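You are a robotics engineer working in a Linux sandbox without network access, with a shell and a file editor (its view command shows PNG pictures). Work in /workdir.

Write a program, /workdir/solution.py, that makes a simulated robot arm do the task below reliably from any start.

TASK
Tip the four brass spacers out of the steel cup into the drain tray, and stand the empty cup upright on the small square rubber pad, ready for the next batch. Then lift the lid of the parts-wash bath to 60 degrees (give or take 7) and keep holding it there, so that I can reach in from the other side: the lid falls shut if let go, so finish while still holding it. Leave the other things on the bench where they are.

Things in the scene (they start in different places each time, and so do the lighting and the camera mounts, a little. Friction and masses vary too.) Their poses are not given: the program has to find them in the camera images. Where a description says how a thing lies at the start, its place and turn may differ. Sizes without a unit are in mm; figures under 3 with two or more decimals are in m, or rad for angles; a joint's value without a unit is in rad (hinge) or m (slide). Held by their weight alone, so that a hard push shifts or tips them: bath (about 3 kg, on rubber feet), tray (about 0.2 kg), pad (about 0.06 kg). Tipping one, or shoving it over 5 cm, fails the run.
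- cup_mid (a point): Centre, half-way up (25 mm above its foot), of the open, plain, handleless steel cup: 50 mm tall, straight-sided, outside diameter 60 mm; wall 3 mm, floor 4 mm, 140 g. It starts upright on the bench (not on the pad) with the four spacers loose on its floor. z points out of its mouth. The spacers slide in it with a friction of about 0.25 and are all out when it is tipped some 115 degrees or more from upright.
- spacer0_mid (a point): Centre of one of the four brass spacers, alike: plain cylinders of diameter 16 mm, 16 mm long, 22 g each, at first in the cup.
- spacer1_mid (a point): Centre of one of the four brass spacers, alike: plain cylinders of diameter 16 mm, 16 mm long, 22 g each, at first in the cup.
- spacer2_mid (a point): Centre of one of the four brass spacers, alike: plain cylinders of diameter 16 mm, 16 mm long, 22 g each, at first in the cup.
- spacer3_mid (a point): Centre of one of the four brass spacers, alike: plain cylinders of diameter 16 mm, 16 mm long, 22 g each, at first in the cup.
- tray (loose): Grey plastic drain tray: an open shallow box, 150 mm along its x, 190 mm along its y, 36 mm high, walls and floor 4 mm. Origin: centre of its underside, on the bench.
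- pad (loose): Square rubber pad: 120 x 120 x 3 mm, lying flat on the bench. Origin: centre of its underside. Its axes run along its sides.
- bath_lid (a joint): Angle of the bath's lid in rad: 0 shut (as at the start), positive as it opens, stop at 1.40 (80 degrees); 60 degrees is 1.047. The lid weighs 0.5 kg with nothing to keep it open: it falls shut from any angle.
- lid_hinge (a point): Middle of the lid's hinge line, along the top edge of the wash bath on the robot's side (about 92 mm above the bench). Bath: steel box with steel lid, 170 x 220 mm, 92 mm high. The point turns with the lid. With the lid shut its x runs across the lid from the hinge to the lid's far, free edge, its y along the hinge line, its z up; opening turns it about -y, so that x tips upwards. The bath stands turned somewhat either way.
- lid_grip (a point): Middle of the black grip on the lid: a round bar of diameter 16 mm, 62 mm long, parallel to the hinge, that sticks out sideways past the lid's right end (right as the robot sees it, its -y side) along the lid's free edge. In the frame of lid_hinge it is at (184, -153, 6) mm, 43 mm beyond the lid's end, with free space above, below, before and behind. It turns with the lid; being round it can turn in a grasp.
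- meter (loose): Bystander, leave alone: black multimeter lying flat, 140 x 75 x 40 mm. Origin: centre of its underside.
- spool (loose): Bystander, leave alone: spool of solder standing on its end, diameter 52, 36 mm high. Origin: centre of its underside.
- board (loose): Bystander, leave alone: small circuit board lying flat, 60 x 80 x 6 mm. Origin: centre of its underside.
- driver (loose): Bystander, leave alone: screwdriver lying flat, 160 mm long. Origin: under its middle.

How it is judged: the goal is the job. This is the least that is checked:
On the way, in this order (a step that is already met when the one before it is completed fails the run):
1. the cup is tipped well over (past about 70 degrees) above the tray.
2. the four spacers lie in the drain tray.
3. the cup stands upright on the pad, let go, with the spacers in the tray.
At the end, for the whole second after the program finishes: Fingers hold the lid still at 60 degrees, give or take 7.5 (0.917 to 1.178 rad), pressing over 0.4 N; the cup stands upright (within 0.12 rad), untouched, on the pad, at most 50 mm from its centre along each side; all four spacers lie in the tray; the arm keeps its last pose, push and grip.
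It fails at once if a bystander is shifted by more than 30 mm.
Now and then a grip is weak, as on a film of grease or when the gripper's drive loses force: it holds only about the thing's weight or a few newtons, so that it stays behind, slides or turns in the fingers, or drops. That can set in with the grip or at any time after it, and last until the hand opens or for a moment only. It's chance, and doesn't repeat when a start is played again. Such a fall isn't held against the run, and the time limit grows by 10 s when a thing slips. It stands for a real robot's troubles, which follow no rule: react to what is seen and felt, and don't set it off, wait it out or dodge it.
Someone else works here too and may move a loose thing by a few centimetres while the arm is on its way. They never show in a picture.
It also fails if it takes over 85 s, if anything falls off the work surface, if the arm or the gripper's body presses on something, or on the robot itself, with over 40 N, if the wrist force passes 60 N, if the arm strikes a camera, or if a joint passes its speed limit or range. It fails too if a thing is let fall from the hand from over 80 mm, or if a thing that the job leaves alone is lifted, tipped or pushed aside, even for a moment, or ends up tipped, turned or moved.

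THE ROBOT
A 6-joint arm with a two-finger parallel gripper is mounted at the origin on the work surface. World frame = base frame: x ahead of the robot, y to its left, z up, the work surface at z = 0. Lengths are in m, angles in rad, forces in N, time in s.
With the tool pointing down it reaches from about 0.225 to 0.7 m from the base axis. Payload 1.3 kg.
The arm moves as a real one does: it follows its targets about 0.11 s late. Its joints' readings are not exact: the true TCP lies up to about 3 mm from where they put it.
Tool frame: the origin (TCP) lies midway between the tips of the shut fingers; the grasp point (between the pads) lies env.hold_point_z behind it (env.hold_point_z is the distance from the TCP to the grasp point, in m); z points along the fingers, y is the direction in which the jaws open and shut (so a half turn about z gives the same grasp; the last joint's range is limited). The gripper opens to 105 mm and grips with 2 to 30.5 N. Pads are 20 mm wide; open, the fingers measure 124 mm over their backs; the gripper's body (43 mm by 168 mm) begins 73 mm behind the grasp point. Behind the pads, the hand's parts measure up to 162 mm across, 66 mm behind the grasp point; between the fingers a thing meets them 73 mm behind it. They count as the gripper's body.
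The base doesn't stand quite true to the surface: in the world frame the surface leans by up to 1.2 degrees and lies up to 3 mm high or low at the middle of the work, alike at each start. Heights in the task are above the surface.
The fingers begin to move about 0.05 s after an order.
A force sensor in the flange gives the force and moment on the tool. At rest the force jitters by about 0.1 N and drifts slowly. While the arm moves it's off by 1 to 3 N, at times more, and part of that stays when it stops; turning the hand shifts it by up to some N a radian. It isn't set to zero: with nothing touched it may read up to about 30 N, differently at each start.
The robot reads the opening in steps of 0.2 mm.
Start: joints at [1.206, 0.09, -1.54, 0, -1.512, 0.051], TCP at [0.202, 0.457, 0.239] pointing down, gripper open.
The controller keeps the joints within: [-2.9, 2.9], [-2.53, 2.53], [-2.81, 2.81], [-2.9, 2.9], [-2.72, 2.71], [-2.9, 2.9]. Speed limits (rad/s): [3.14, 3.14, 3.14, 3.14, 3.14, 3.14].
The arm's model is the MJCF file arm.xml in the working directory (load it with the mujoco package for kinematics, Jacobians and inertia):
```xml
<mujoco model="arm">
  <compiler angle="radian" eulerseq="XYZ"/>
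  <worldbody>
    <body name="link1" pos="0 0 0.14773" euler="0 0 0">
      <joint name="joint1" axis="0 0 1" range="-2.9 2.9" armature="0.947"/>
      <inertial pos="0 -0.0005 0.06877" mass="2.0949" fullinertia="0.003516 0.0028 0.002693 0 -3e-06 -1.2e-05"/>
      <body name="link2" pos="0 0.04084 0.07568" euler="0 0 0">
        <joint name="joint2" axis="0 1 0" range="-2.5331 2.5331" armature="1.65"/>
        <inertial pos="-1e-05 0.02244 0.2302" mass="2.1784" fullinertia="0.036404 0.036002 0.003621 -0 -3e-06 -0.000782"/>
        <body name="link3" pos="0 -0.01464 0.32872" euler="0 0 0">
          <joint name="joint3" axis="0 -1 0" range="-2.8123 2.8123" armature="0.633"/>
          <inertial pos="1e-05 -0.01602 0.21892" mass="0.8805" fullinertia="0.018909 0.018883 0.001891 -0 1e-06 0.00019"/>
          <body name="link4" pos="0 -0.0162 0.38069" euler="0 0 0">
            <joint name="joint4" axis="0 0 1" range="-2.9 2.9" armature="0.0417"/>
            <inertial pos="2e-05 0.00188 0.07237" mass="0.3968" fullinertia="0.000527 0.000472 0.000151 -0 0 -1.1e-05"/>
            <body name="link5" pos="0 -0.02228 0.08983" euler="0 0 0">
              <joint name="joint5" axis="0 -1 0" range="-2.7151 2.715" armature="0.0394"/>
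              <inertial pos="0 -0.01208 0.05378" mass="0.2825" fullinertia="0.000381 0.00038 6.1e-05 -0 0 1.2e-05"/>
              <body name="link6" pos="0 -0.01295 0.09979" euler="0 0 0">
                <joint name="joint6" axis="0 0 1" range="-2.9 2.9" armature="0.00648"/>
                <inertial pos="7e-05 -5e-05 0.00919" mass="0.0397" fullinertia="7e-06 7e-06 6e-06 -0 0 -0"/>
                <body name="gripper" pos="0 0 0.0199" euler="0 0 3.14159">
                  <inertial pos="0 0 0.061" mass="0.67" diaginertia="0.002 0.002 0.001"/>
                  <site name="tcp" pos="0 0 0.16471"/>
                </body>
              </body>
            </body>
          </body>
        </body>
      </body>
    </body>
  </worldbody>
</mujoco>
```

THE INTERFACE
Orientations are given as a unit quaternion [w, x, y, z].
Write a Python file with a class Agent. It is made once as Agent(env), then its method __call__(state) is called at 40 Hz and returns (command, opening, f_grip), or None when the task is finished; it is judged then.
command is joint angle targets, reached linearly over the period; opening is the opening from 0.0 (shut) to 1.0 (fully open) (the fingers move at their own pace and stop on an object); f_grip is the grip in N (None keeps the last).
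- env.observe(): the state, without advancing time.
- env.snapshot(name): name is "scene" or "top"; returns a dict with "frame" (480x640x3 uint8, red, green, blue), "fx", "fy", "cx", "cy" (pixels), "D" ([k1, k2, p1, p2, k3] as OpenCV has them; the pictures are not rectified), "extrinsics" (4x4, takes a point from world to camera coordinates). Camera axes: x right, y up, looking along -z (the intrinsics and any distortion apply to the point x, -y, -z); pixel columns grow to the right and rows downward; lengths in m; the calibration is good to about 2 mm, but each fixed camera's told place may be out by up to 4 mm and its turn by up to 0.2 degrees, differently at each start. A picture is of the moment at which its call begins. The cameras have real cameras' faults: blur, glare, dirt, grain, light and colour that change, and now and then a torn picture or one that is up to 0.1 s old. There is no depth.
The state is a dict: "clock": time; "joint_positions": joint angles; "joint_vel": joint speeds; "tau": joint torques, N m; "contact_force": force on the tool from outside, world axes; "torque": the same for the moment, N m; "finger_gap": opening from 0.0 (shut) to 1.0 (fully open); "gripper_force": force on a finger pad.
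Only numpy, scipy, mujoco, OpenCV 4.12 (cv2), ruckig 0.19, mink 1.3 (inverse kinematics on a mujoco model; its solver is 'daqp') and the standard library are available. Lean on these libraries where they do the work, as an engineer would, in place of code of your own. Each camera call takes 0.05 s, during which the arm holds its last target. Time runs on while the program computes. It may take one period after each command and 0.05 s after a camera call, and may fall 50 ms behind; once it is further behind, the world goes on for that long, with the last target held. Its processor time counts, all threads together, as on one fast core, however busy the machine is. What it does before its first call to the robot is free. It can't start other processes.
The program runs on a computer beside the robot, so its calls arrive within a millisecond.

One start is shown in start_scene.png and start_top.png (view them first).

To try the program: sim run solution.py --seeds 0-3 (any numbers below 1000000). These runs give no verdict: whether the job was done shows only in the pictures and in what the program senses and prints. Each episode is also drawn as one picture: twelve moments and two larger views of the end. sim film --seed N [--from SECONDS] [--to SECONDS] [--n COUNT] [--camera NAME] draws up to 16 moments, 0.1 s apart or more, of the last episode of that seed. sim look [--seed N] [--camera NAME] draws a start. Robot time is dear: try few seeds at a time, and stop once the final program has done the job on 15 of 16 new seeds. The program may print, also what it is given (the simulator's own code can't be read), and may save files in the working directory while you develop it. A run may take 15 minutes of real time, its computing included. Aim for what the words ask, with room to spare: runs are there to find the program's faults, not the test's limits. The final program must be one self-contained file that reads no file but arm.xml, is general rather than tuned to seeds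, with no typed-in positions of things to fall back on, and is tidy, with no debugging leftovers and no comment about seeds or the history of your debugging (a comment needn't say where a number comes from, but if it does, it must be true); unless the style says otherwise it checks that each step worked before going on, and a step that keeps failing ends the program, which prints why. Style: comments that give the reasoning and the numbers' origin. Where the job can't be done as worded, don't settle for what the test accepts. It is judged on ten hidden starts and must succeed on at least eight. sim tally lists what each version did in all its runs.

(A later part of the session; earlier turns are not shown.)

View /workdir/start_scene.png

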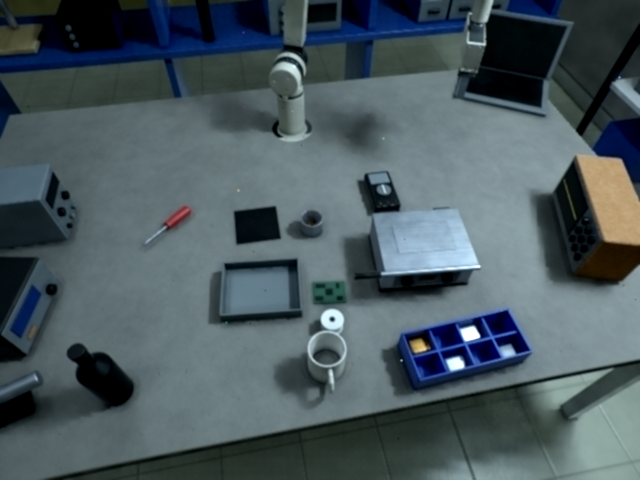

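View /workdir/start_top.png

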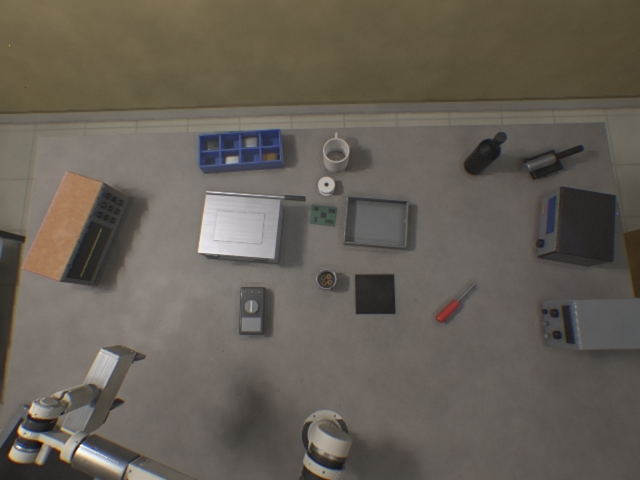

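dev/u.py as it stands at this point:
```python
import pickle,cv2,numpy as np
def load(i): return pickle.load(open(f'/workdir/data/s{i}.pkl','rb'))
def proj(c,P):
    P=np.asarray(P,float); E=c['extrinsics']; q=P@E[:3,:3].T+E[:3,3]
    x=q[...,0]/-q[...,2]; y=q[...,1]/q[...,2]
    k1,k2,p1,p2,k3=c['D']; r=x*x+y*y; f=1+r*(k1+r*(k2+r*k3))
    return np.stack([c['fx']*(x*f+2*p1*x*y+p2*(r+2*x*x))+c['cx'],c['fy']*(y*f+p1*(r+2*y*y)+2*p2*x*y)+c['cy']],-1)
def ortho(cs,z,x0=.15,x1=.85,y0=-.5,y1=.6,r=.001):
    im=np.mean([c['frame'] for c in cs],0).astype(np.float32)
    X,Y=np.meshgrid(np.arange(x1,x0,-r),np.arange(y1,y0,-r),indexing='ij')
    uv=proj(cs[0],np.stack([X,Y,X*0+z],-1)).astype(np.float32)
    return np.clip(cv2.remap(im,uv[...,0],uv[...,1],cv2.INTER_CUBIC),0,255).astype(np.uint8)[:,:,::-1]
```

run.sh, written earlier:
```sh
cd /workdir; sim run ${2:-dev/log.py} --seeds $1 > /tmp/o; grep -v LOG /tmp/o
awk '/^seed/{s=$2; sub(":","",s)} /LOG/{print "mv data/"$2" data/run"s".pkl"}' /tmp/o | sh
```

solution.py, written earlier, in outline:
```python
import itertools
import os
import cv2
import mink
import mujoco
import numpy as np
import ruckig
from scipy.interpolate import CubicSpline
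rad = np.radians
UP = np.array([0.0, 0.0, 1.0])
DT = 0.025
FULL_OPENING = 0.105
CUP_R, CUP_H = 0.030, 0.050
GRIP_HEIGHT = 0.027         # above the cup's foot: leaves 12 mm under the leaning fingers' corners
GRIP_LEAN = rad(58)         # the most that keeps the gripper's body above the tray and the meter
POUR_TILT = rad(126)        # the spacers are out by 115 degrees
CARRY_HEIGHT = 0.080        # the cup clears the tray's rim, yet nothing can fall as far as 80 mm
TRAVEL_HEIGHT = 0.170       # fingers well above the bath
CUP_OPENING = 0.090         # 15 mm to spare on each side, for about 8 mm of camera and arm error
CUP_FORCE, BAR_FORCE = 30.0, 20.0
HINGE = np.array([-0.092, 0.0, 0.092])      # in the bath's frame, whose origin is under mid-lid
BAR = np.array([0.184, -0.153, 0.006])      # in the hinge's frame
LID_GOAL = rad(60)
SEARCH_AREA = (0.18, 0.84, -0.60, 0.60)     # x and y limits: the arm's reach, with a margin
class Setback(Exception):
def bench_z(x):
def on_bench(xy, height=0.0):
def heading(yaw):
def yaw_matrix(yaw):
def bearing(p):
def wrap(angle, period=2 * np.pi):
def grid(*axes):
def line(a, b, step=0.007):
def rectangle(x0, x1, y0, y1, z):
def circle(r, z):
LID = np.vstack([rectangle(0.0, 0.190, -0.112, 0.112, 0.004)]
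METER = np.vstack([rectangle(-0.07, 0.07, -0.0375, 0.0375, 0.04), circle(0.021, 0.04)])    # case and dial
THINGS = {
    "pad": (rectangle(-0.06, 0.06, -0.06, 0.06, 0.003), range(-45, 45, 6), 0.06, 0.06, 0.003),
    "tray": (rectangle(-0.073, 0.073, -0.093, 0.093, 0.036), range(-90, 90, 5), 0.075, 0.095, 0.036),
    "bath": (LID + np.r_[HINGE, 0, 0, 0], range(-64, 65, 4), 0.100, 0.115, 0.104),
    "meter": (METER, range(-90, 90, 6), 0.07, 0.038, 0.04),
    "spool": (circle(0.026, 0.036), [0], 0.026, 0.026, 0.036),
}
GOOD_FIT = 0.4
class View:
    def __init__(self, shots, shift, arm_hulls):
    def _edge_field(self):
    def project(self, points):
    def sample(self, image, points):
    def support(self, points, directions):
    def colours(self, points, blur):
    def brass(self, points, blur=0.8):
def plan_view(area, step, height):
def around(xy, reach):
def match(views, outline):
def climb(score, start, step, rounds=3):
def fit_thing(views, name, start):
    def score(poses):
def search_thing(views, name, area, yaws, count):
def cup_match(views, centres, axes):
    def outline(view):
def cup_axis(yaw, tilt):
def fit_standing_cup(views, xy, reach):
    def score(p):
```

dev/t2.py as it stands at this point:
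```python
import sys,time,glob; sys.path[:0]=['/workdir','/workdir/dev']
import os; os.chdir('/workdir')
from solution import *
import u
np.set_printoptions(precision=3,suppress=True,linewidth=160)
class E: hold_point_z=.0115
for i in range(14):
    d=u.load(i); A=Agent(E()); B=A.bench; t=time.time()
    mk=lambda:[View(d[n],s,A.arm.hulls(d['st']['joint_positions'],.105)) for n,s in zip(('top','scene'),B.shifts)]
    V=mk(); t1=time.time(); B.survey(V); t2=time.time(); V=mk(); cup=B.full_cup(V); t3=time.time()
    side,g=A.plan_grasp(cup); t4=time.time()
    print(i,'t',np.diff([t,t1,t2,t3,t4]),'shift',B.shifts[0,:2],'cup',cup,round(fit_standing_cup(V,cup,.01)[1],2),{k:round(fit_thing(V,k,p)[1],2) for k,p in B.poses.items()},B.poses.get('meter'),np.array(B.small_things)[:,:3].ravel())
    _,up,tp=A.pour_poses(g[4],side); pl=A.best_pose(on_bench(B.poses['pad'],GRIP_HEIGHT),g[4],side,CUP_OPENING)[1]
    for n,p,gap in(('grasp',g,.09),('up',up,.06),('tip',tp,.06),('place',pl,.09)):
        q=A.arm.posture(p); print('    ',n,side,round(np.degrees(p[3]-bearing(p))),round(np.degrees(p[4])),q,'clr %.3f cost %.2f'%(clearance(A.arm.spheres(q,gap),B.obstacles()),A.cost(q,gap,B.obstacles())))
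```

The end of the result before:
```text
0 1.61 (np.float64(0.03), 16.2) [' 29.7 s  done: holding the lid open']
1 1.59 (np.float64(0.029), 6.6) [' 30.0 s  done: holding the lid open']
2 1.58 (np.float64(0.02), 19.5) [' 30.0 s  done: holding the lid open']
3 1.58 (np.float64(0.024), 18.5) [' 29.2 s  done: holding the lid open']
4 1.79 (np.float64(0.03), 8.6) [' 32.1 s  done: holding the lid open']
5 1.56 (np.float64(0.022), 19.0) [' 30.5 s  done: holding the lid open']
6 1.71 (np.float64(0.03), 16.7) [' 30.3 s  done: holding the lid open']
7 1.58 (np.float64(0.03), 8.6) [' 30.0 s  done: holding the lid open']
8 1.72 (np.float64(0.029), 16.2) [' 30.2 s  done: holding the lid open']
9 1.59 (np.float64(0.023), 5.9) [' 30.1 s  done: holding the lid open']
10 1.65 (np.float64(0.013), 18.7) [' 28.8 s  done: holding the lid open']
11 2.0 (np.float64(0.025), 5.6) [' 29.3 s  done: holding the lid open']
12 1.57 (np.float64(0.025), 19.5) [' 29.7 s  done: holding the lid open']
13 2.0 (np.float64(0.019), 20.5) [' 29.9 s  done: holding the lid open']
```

```bash
cd /workdir; time sh dev/run.sh 0-3
```

```text
seed 0: ran (31.05 s, 0.23 s of it while the program computed)
  peaks (forces smoothed over 0.04 s; joint_speed as a share of its limit): {'wrist_N': 9.06, 'joint_speed': 0.51}
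  printed:
      5.1 s  cup [ 0.405 -0.16   0.026] 0.5128033393928967
     17.8 s  [(array([ 0.68 , -0.192]), 0.4071086049079895), (array([ 0.682, -0.204]), 0.33609187602996826), (array([ 0.602, -0.192]), 0.3217697739601135), (array([ 0.622, -0.21 ]), 0.31124040484428406), (array([ 0.682, -0.18 ]), 0.2869774401187897), (array([ 0.67 , -0.184]), 0.14060595631599426), (array([ 0.67, -0.2 ]), 0.12651503086090088), (array([ 0.612, -0.2  ]), 0.11588072776794434)]
     19.1 s  down [ 0.457 -0.292  0.03  -2.139 -1.012] 0.002886846764401825
     20.9 s  (array([ 0.458, -0.292,  0.025]), 0.4989010900715969)
     29.8 s  lid (np.float64(0.9773843811168246), np.float32(0.5755735)) [ 0.008 -0.003 -0.001]
     29.8 s  done: holding the lid open
seed 1: ran (31.42 s, 0.37 s of it while the program computed)
  peaks (forces smoothed over 0.04 s; joint_speed as a share of its limit): {'wrist_N': 11.45, 'joint_speed': 0.5}
  printed:
      5.5 s  cup [ 0.385 -0.379  0.026] 0.563766920055207
     18.5 s  [(array([ 0.554, -0.248]), 0.28042495250701904)]
     19.8 s  down [ 0.518  0.073  0.028 -1.429 -1.012] 0.0028224096077917905
     21.6 s  (array([0.516, 0.077, 0.024]), 0.6341253054426773)
     30.1 s  lid (np.float64(0.9773843811168246), np.float32(0.39175045)) [ 0.008  0.004 -0.001]
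     30.1 s  done: holding the lid open
seed 2: ran (31.31 s, 0.18 s of it while the program computed)
  peaks (forces smoothed over 0.04 s; joint_speed as a share of its limit): {'wrist_N': 9.1, 'joint_speed': 0.5}; upsets: ['tray was moved 19 mm at 5.9 s']
  printed:
      5.1 s  cup [ 0.505 -0.015  0.024] 0.4779363134991767
     18.0 s  [(array([ 0.681, -0.151]), 0.3675909638404846), (array([ 0.621, -0.141]), 0.36731821298599243), (array([ 0.681, -0.087]), 0.35291263461112976), (array([ 0.633, -0.117]), 0.3220744729042053), (array([ 0.629, -0.131]), 0.1982782632112503), (array([ 0.693, -0.089]), 0.16480153799057007), (array([ 0.693, -0.153]), 0.1596684753894806), (array([ 0.633, -0.143]), 0.15604878962039948)]
     19.4 s  down [ 0.438 -0.334  0.03  -2.218 -1.012] 0.002732408444333593
     21.1 s  (array([ 0.44 , -0.334,  0.025]), 0.42672770624361045)
     30.0 s  lid (np.float64(0.9861110273767962), np.float32(0.507531)) [ 0.004  0.001 -0.002]
     30.0 s  done: holding the lid open
seed 3: ran (30.27 s, 0.29 s of it while the program computed)
  peaks (forces smoothed over 0.04 s; joint_speed as a share of its limit): {'wrist_N': 9.98, 'joint_speed': 0.49}; upsets: ['tray was moved 25 mm at 2.8 s']
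  printed:
      4.4 s  cup [ 0.529 -0.142  0.023] 0.4715086020801054
     16.9 s  [(array([ 0.553, -0.37 ]), 0.3622969388961792), (array([ 0.571, -0.346]), 0.2831934690475464), (array([ 0.551, -0.34 ]), 0.2517009973526001), (array([ 0.551, -0.358]), 0.16201937198638916), (array([ 0.563, -0.378]), 0.15317314863204956), (array([ 0.541, -0.368]), 0.1335885226726532)]
     18.2 s  down [ 0.435 -0.273  0.03   1.428 -1.012] 0.0031800634986063787
     19.9 s  (array([ 0.437, -0.273,  0.025]), 0.47921955855192144)
     29.0 s  lid (np.float64(0.9948376736367679), np.float32(0.524915)) [ 0.004  0.001 -0.002]
     29.0 s  done: holding the lid open
seed 0 drawn, picture: /workdir/pics/film_22_0.png
seed 1 drawn, picture: /workdir/pics/film_22_1.png
seed 2 drawn, picture: /workdir/pics/film_22_2.png
seed 3 drawn, picture: /workdir/pics/film_22_3.png
4 run

real	1m20.158s
user	0m0.070s
sys	0m0.022s
```

View /workdir/pics/film_22_1.png

```bash
cd /workdir; cat >> dev/u.py <<'E'
def run(i):
    T=[];L=[]
    with open(f'/workdir/data/run{i}.pkl','rb') as f:
        while 1:
            try: r=pickle.load(f)
            except Exception: break
            (T.append(r[1]) if r[0]=='t' else L.append(r))
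    return np.array(T),L
def views(l,arm,S):
    return [S.View(l[2][k::2],l[7][k],arm.hulls(l[3],l[4])) for k in (0,1)]
def crop(v,p,w=110,h=90,z=3,im=None):
    x,y=v.project(np.array([p],float))[0]
    im=v.rgb if im is None else im
    return cv2.resize(cv2.getRectSubPix(np.clip(im[:,:,::-1],0,255).astype(np.uint8),(w,h),(float(x),float(y))),None,fx=z,fy=z,interpolation=cv2.INTER_CUBIC)
E
cat > dev/sheet.py <<'E'
import sys,os; sys.path[:0]=['/workdir','/workdir/dev']; os.chdir('/workdir')
import solution as S,u,numpy as np,cv2
arm=S.Arm(.0115); rows=[]
for i in sys.argv[1:]:
    T,L=u.run(i); r=[]
    for l in L[2:]:
        V=u.views(l,arm,S); c=np.vstack([u.crop(v,l[5][:3],80,80,3,v.rgb*(.75+.25*v.clear[...,None])*110/np.median(v.rgb)) for v in V]); cv2.putText(c,'%s %.1f'%(i,l[1]),(2,14),0,.5,(0,255,255)); r.append(c)
    while len(r)%8: r.append(r[0]*0)
    rows+=[np.hstack(r[k:k+8]) for k in range(0,len(r),8)]
cv2.imwrite('/tmp/s.png',np.vstack(rows))
E
python dev/sheet.py 0 1 2 3; cd dev; python -c "
import u,numpy as np
np.set_printoptions(precision=3,suppress=True,linewidth=200)
T,L=u.run(1); print(T[::16,:13])"
```

View /tmp/s.png

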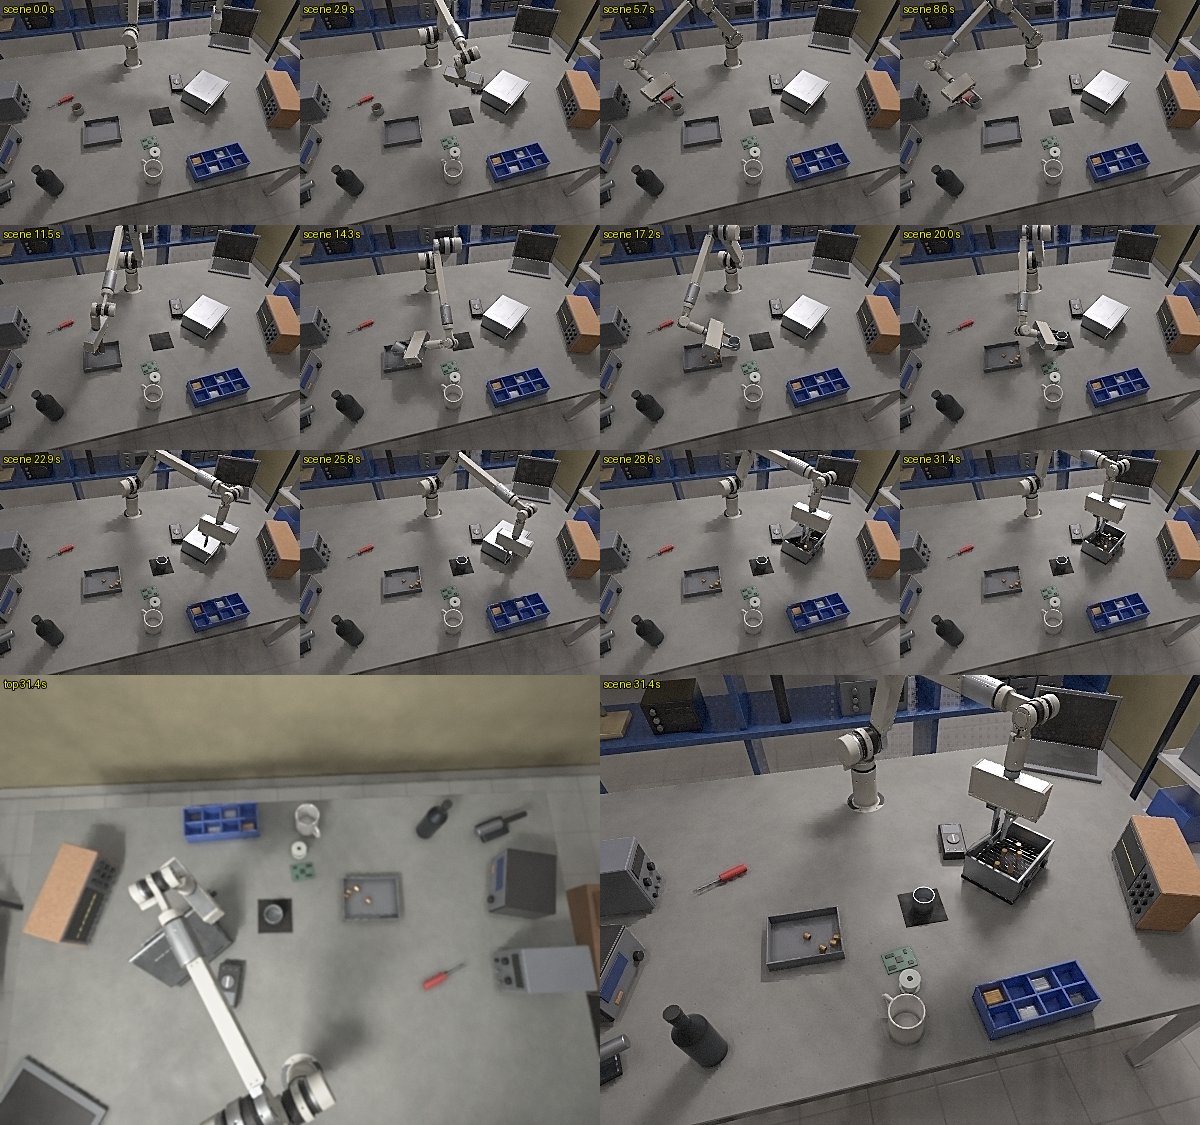

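```text
[[ 0.     0.105  0.    30.     0.105  0.849 -6.653 -2.857  0.202  0.457  0.25   1.155  0.   ]
 [ 1.367  0.105  0.    30.     0.09   0.581 -6.73  -2.732  0.202  0.457  0.25   1.153 -0.001]
 [ 1.767  0.09   0.    30.     0.09  -1.283 -5.417 -2.791  0.279  0.419  0.243  0.843 -0.09 ]
 [ 2.167  0.09   0.    30.     0.09   0.146 -5.411 -3.801  0.401  0.315  0.229  0.267 -0.257]
 [ 2.567  0.09   0.    30.     0.09  -1.689 -5.676 -3.721  0.486  0.176  0.216 -0.309 -0.423]
 [ 2.967  0.09   0.    30.     0.09  -4.119 -5.294 -2.144  0.524  0.016  0.203 -0.886 -0.59 ]
 [ 3.367  0.09   0.    30.     0.09  -4.662 -4.68  -3.241  0.509 -0.151  0.19  -1.462 -0.756]
 [ 3.767  0.09   0.    30.     0.09  -3.489 -2.593 -3.319  0.442 -0.306  0.177 -2.038 -0.923]
 [ 4.167  0.09   0.    30.     0.09  -5.04  -2.616 -2.787  0.386 -0.379  0.17  -2.345 -1.012]
 [ 4.567  0.09   0.    30.     0.09  -3.397 -2.205 -1.443  0.386 -0.379  0.138 -2.347 -1.012]
 [ 4.967  0.09   0.    30.     0.09  -4.19  -3.425 -3.168  0.386 -0.379  0.088 -2.347 -1.012]
 [ 5.667  0.09   0.    30.     0.09  -4.379 -2.234 -1.889  0.385 -0.379  0.088 -2.347 -1.012]
 [ 6.067  0.09   0.    30.     0.09  -4.332 -2.166 -2.049  0.385 -0.379  0.086 -2.347 -1.012]
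 [ 6.467  0.09   0.    30.     0.09  -3.744 -2.504 -3.016  0.385 -0.379  0.055 -2.347 -1.012]
 [ 6.867  0.09   0.    30.     0.09  -3.454 -1.785 -2.797  0.385 -0.379  0.028 -2.347 -1.012]
 [ 7.267  0.06  29.977 30.     0.    -4.642 -1.778 -1.604  0.385 -0.379  0.028 -2.347 -1.012]
 [ 7.667  0.06  29.972 30.     0.    -4.063 -3.548 -5.357  0.385 -0.379  0.061 -2.347 -1.012]
 [ 8.067  0.06  29.971 30.     0.    -4.445 -1.841 -4.809  0.385 -0.379  0.081 -2.347 -1.012]
 [ 8.767  0.06  29.972 30.     0.    -4.608 -2.485 -5.47   0.408 -0.369  0.081 -2.329 -1.012]
 [ 9.167  0.06  29.971 30.     0.    -4.629 -2.874 -5.395  0.493 -0.319  0.079 -2.262 -1.012]
 [ 9.567  0.06  29.971 30.     0.    -3.553 -2.244 -4.498  0.554 -0.269  0.078 -2.211 -1.012]
 [10.267  0.06  29.971 30.     0.    -4.77  -3.058 -5.173  0.555 -0.268  0.078 -2.209 -1.008]
 [10.667  0.06  29.971 30.     0.    -4.408 -2.61  -4.636  0.555 -0.268  0.078 -2.157 -0.682]
 [11.067  0.06  29.971 30.     0.    -4.047 -1.517 -4.425  0.555 -0.268  0.078 -2.081 -0.208]
 [11.467  0.06  29.969 30.     0.    -1.833 -0.785 -6.051  0.555 -0.268  0.078 -2.011  0.232]
 [11.867  0.06  29.969 30.     0.    -3.157 -0.688 -5.902  0.555 -0.268  0.078 -2.001  0.312]
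 [12.267  0.06  29.97  30.     0.    -2.452  0.498 -6.407  0.555 -0.268  0.078 -2.001  0.57 ]
 [12.667  0.06  29.969 30.     0.    -2.366  0.578 -5.852  0.555 -0.268  0.078 -2.001  0.85 ]
 [13.067  0.06  29.97  30.     0.    -2.449  0.473 -7.574  0.555 -0.268  0.078 -2.001  1.128]
 [13.467  0.06  29.969 30.     0.    -2.199  0.43  -6.981  0.555 -0.268  0.078 -2.001  1.187]
 [13.867  0.06  29.97  30.     0.    -1.987  0.974 -7.757  0.555 -0.268  0.078 -2.001  1.187]
 [14.567  0.06  29.969 30.     0.    -2.826  0.798 -7.773  0.555 -0.268  0.078 -2.018  1.   ]
 [14.967  0.06  29.969 30.     0.    -2.431 -0.427 -5.246  0.555 -0.268  0.078 -2.074  0.416]
 [15.367  0.06  29.97  30.     0.    -2.139 -1.405 -3.667  0.555 -0.268  0.078 -2.131 -0.181]
 [15.767  0.06  29.97  30.     0.    -3.479 -1.076 -5.447  0.555 -0.268  0.078 -2.187 -0.773]
 [16.167  0.06  29.971 30.     0.    -4.303 -2.516 -4.072  0.555 -0.268  0.078 -2.21  -1.012]
 [16.567  0.06  29.97  30.     0.    -5.232 -4.469 -4.808  0.563 -0.22   0.078 -2.109 -1.012]
 [16.967  0.06  29.97  30.     0.    -4.588 -5.366 -2.439  0.565 -0.115  0.078 -1.881 -1.012]
 [17.367  0.06  29.97  30.     0.    -3.927 -5.606 -5.347  0.549 -0.016  0.078 -1.654 -1.012]
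 [17.767  0.06  29.969 30.     0.    -4.737 -4.912 -3.853  0.52   0.067  0.079 -1.447 -1.012]
 [18.467  0.06  29.97  30.     0.    -3.817 -6.094 -3.759  0.517  0.074  0.079 -1.429 -1.012]
 [18.867  0.06  29.971 30.     0.    -3.875 -5.454 -2.931  0.518  0.073  0.042 -1.429 -1.012]
 [19.267  0.06  29.971 30.     0.    -3.941 -5.781 -3.988  0.518  0.073  0.037 -1.429 -1.012]
 [19.667  0.06  29.97  30.     0.    -4.596 -5.334 -3.867  0.518  0.073  0.029 -1.429 -1.012]
 [20.067  0.088  0.    30.     0.09  -4.381 -5.813 -2.474  0.518  0.073  0.028 -1.429 -1.012]
 [20.467  0.09   0.    30.     0.09  -3.21  -5.815 -4.336  0.518  0.073  0.061 -1.429 -1.012]
 [20.867  0.09   0.    30.     0.09  -4.268 -6.484 -3.07   0.518  0.073  0.162 -1.429 -1.012]
 [21.567  0.09   0.    30.     0.06  -3.58  -5.699 -2.888  0.518  0.073  0.169 -1.429 -1.012]
 [21.967  0.06   0.    30.     0.06  -4.802 -6.451 -3.643  0.543  0.117  0.169 -1.313 -0.787]
 [22.367  0.06   0.    30.     0.06  -4.753 -4.892 -2.137  0.588  0.235  0.17  -1.041 -0.259]
 [22.767  0.06   0.    30.     0.06  -4.415 -3.788 -1.986  0.601  0.299  0.17  -0.908 -0.001]
 [23.467  0.06   0.    30.     0.06  -4.388 -4.054 -2.146  0.601  0.299  0.166 -0.906 -0.   ]
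 [23.867  0.06   0.    30.     0.06  -4.761 -4.057 -3.302  0.6    0.299  0.138 -0.895  0.   ]
 [24.267  0.06   0.    30.     0.06  -4.327 -4.335 -1.67   0.6    0.299  0.123 -0.895  0.   ]
 [24.667  0.06   0.    30.     0.06  -4.466 -3.618 -2.728  0.6    0.299  0.094 -0.895  0.   ]
 [25.067  0.06   0.     6.     0.    -4.194 -4.568 -2.571  0.6    0.299  0.093 -0.895  0.   ]
 [25.467  0.016  6.006  6.     0.     3.591  0.447 -5.184  0.601  0.3    0.093 -0.895  0.   ]
 [25.867  0.016 13.474 14.4    0.     0.893 -0.596 -3.937  0.602  0.301  0.093 -0.895  0.   ]
 [26.267  0.015 20.008 20.     0.     0.432 -1.57  -4.463  0.602  0.301  0.095 -0.895  0.   ]
 [26.667  0.015 20.009 20.     0.     3.613 -1.205 -6.345  0.602  0.301  0.113 -0.895  0.   ]
 [27.067  0.015 20.018 20.     0.     4.558 -3.438 -4.99   0.599  0.298  0.139 -0.895  0.   ]
 [27.467  0.015 20.017 20.     0.     3.242 -3.624 -5.356  0.592  0.292  0.165 -0.895  0.   ]
 [27.867  0.015 20.014 20.     0.     1.094 -3.113 -5.063  0.583  0.284  0.189 -0.895  0.   ]
 [28.267  0.015 20.014 20.     0.     2.04  -2.978 -2.59   0.57   0.274  0.21  -0.895  0.   ]
 [28.667  0.015 20.01  20.     0.     2.289 -1.974 -1.325  0.556  0.262  0.23  -0.895  0.   ]
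 [29.067  0.015 20.011 20.     0.     2.697 -0.634  0.613  0.54   0.249  0.246 -0.895  0.   ]
 [29.467  0.015 20.009 20.     0.     1.552 -1.034  1.688  0.532  0.243  0.253 -0.895  0.   ]]
```

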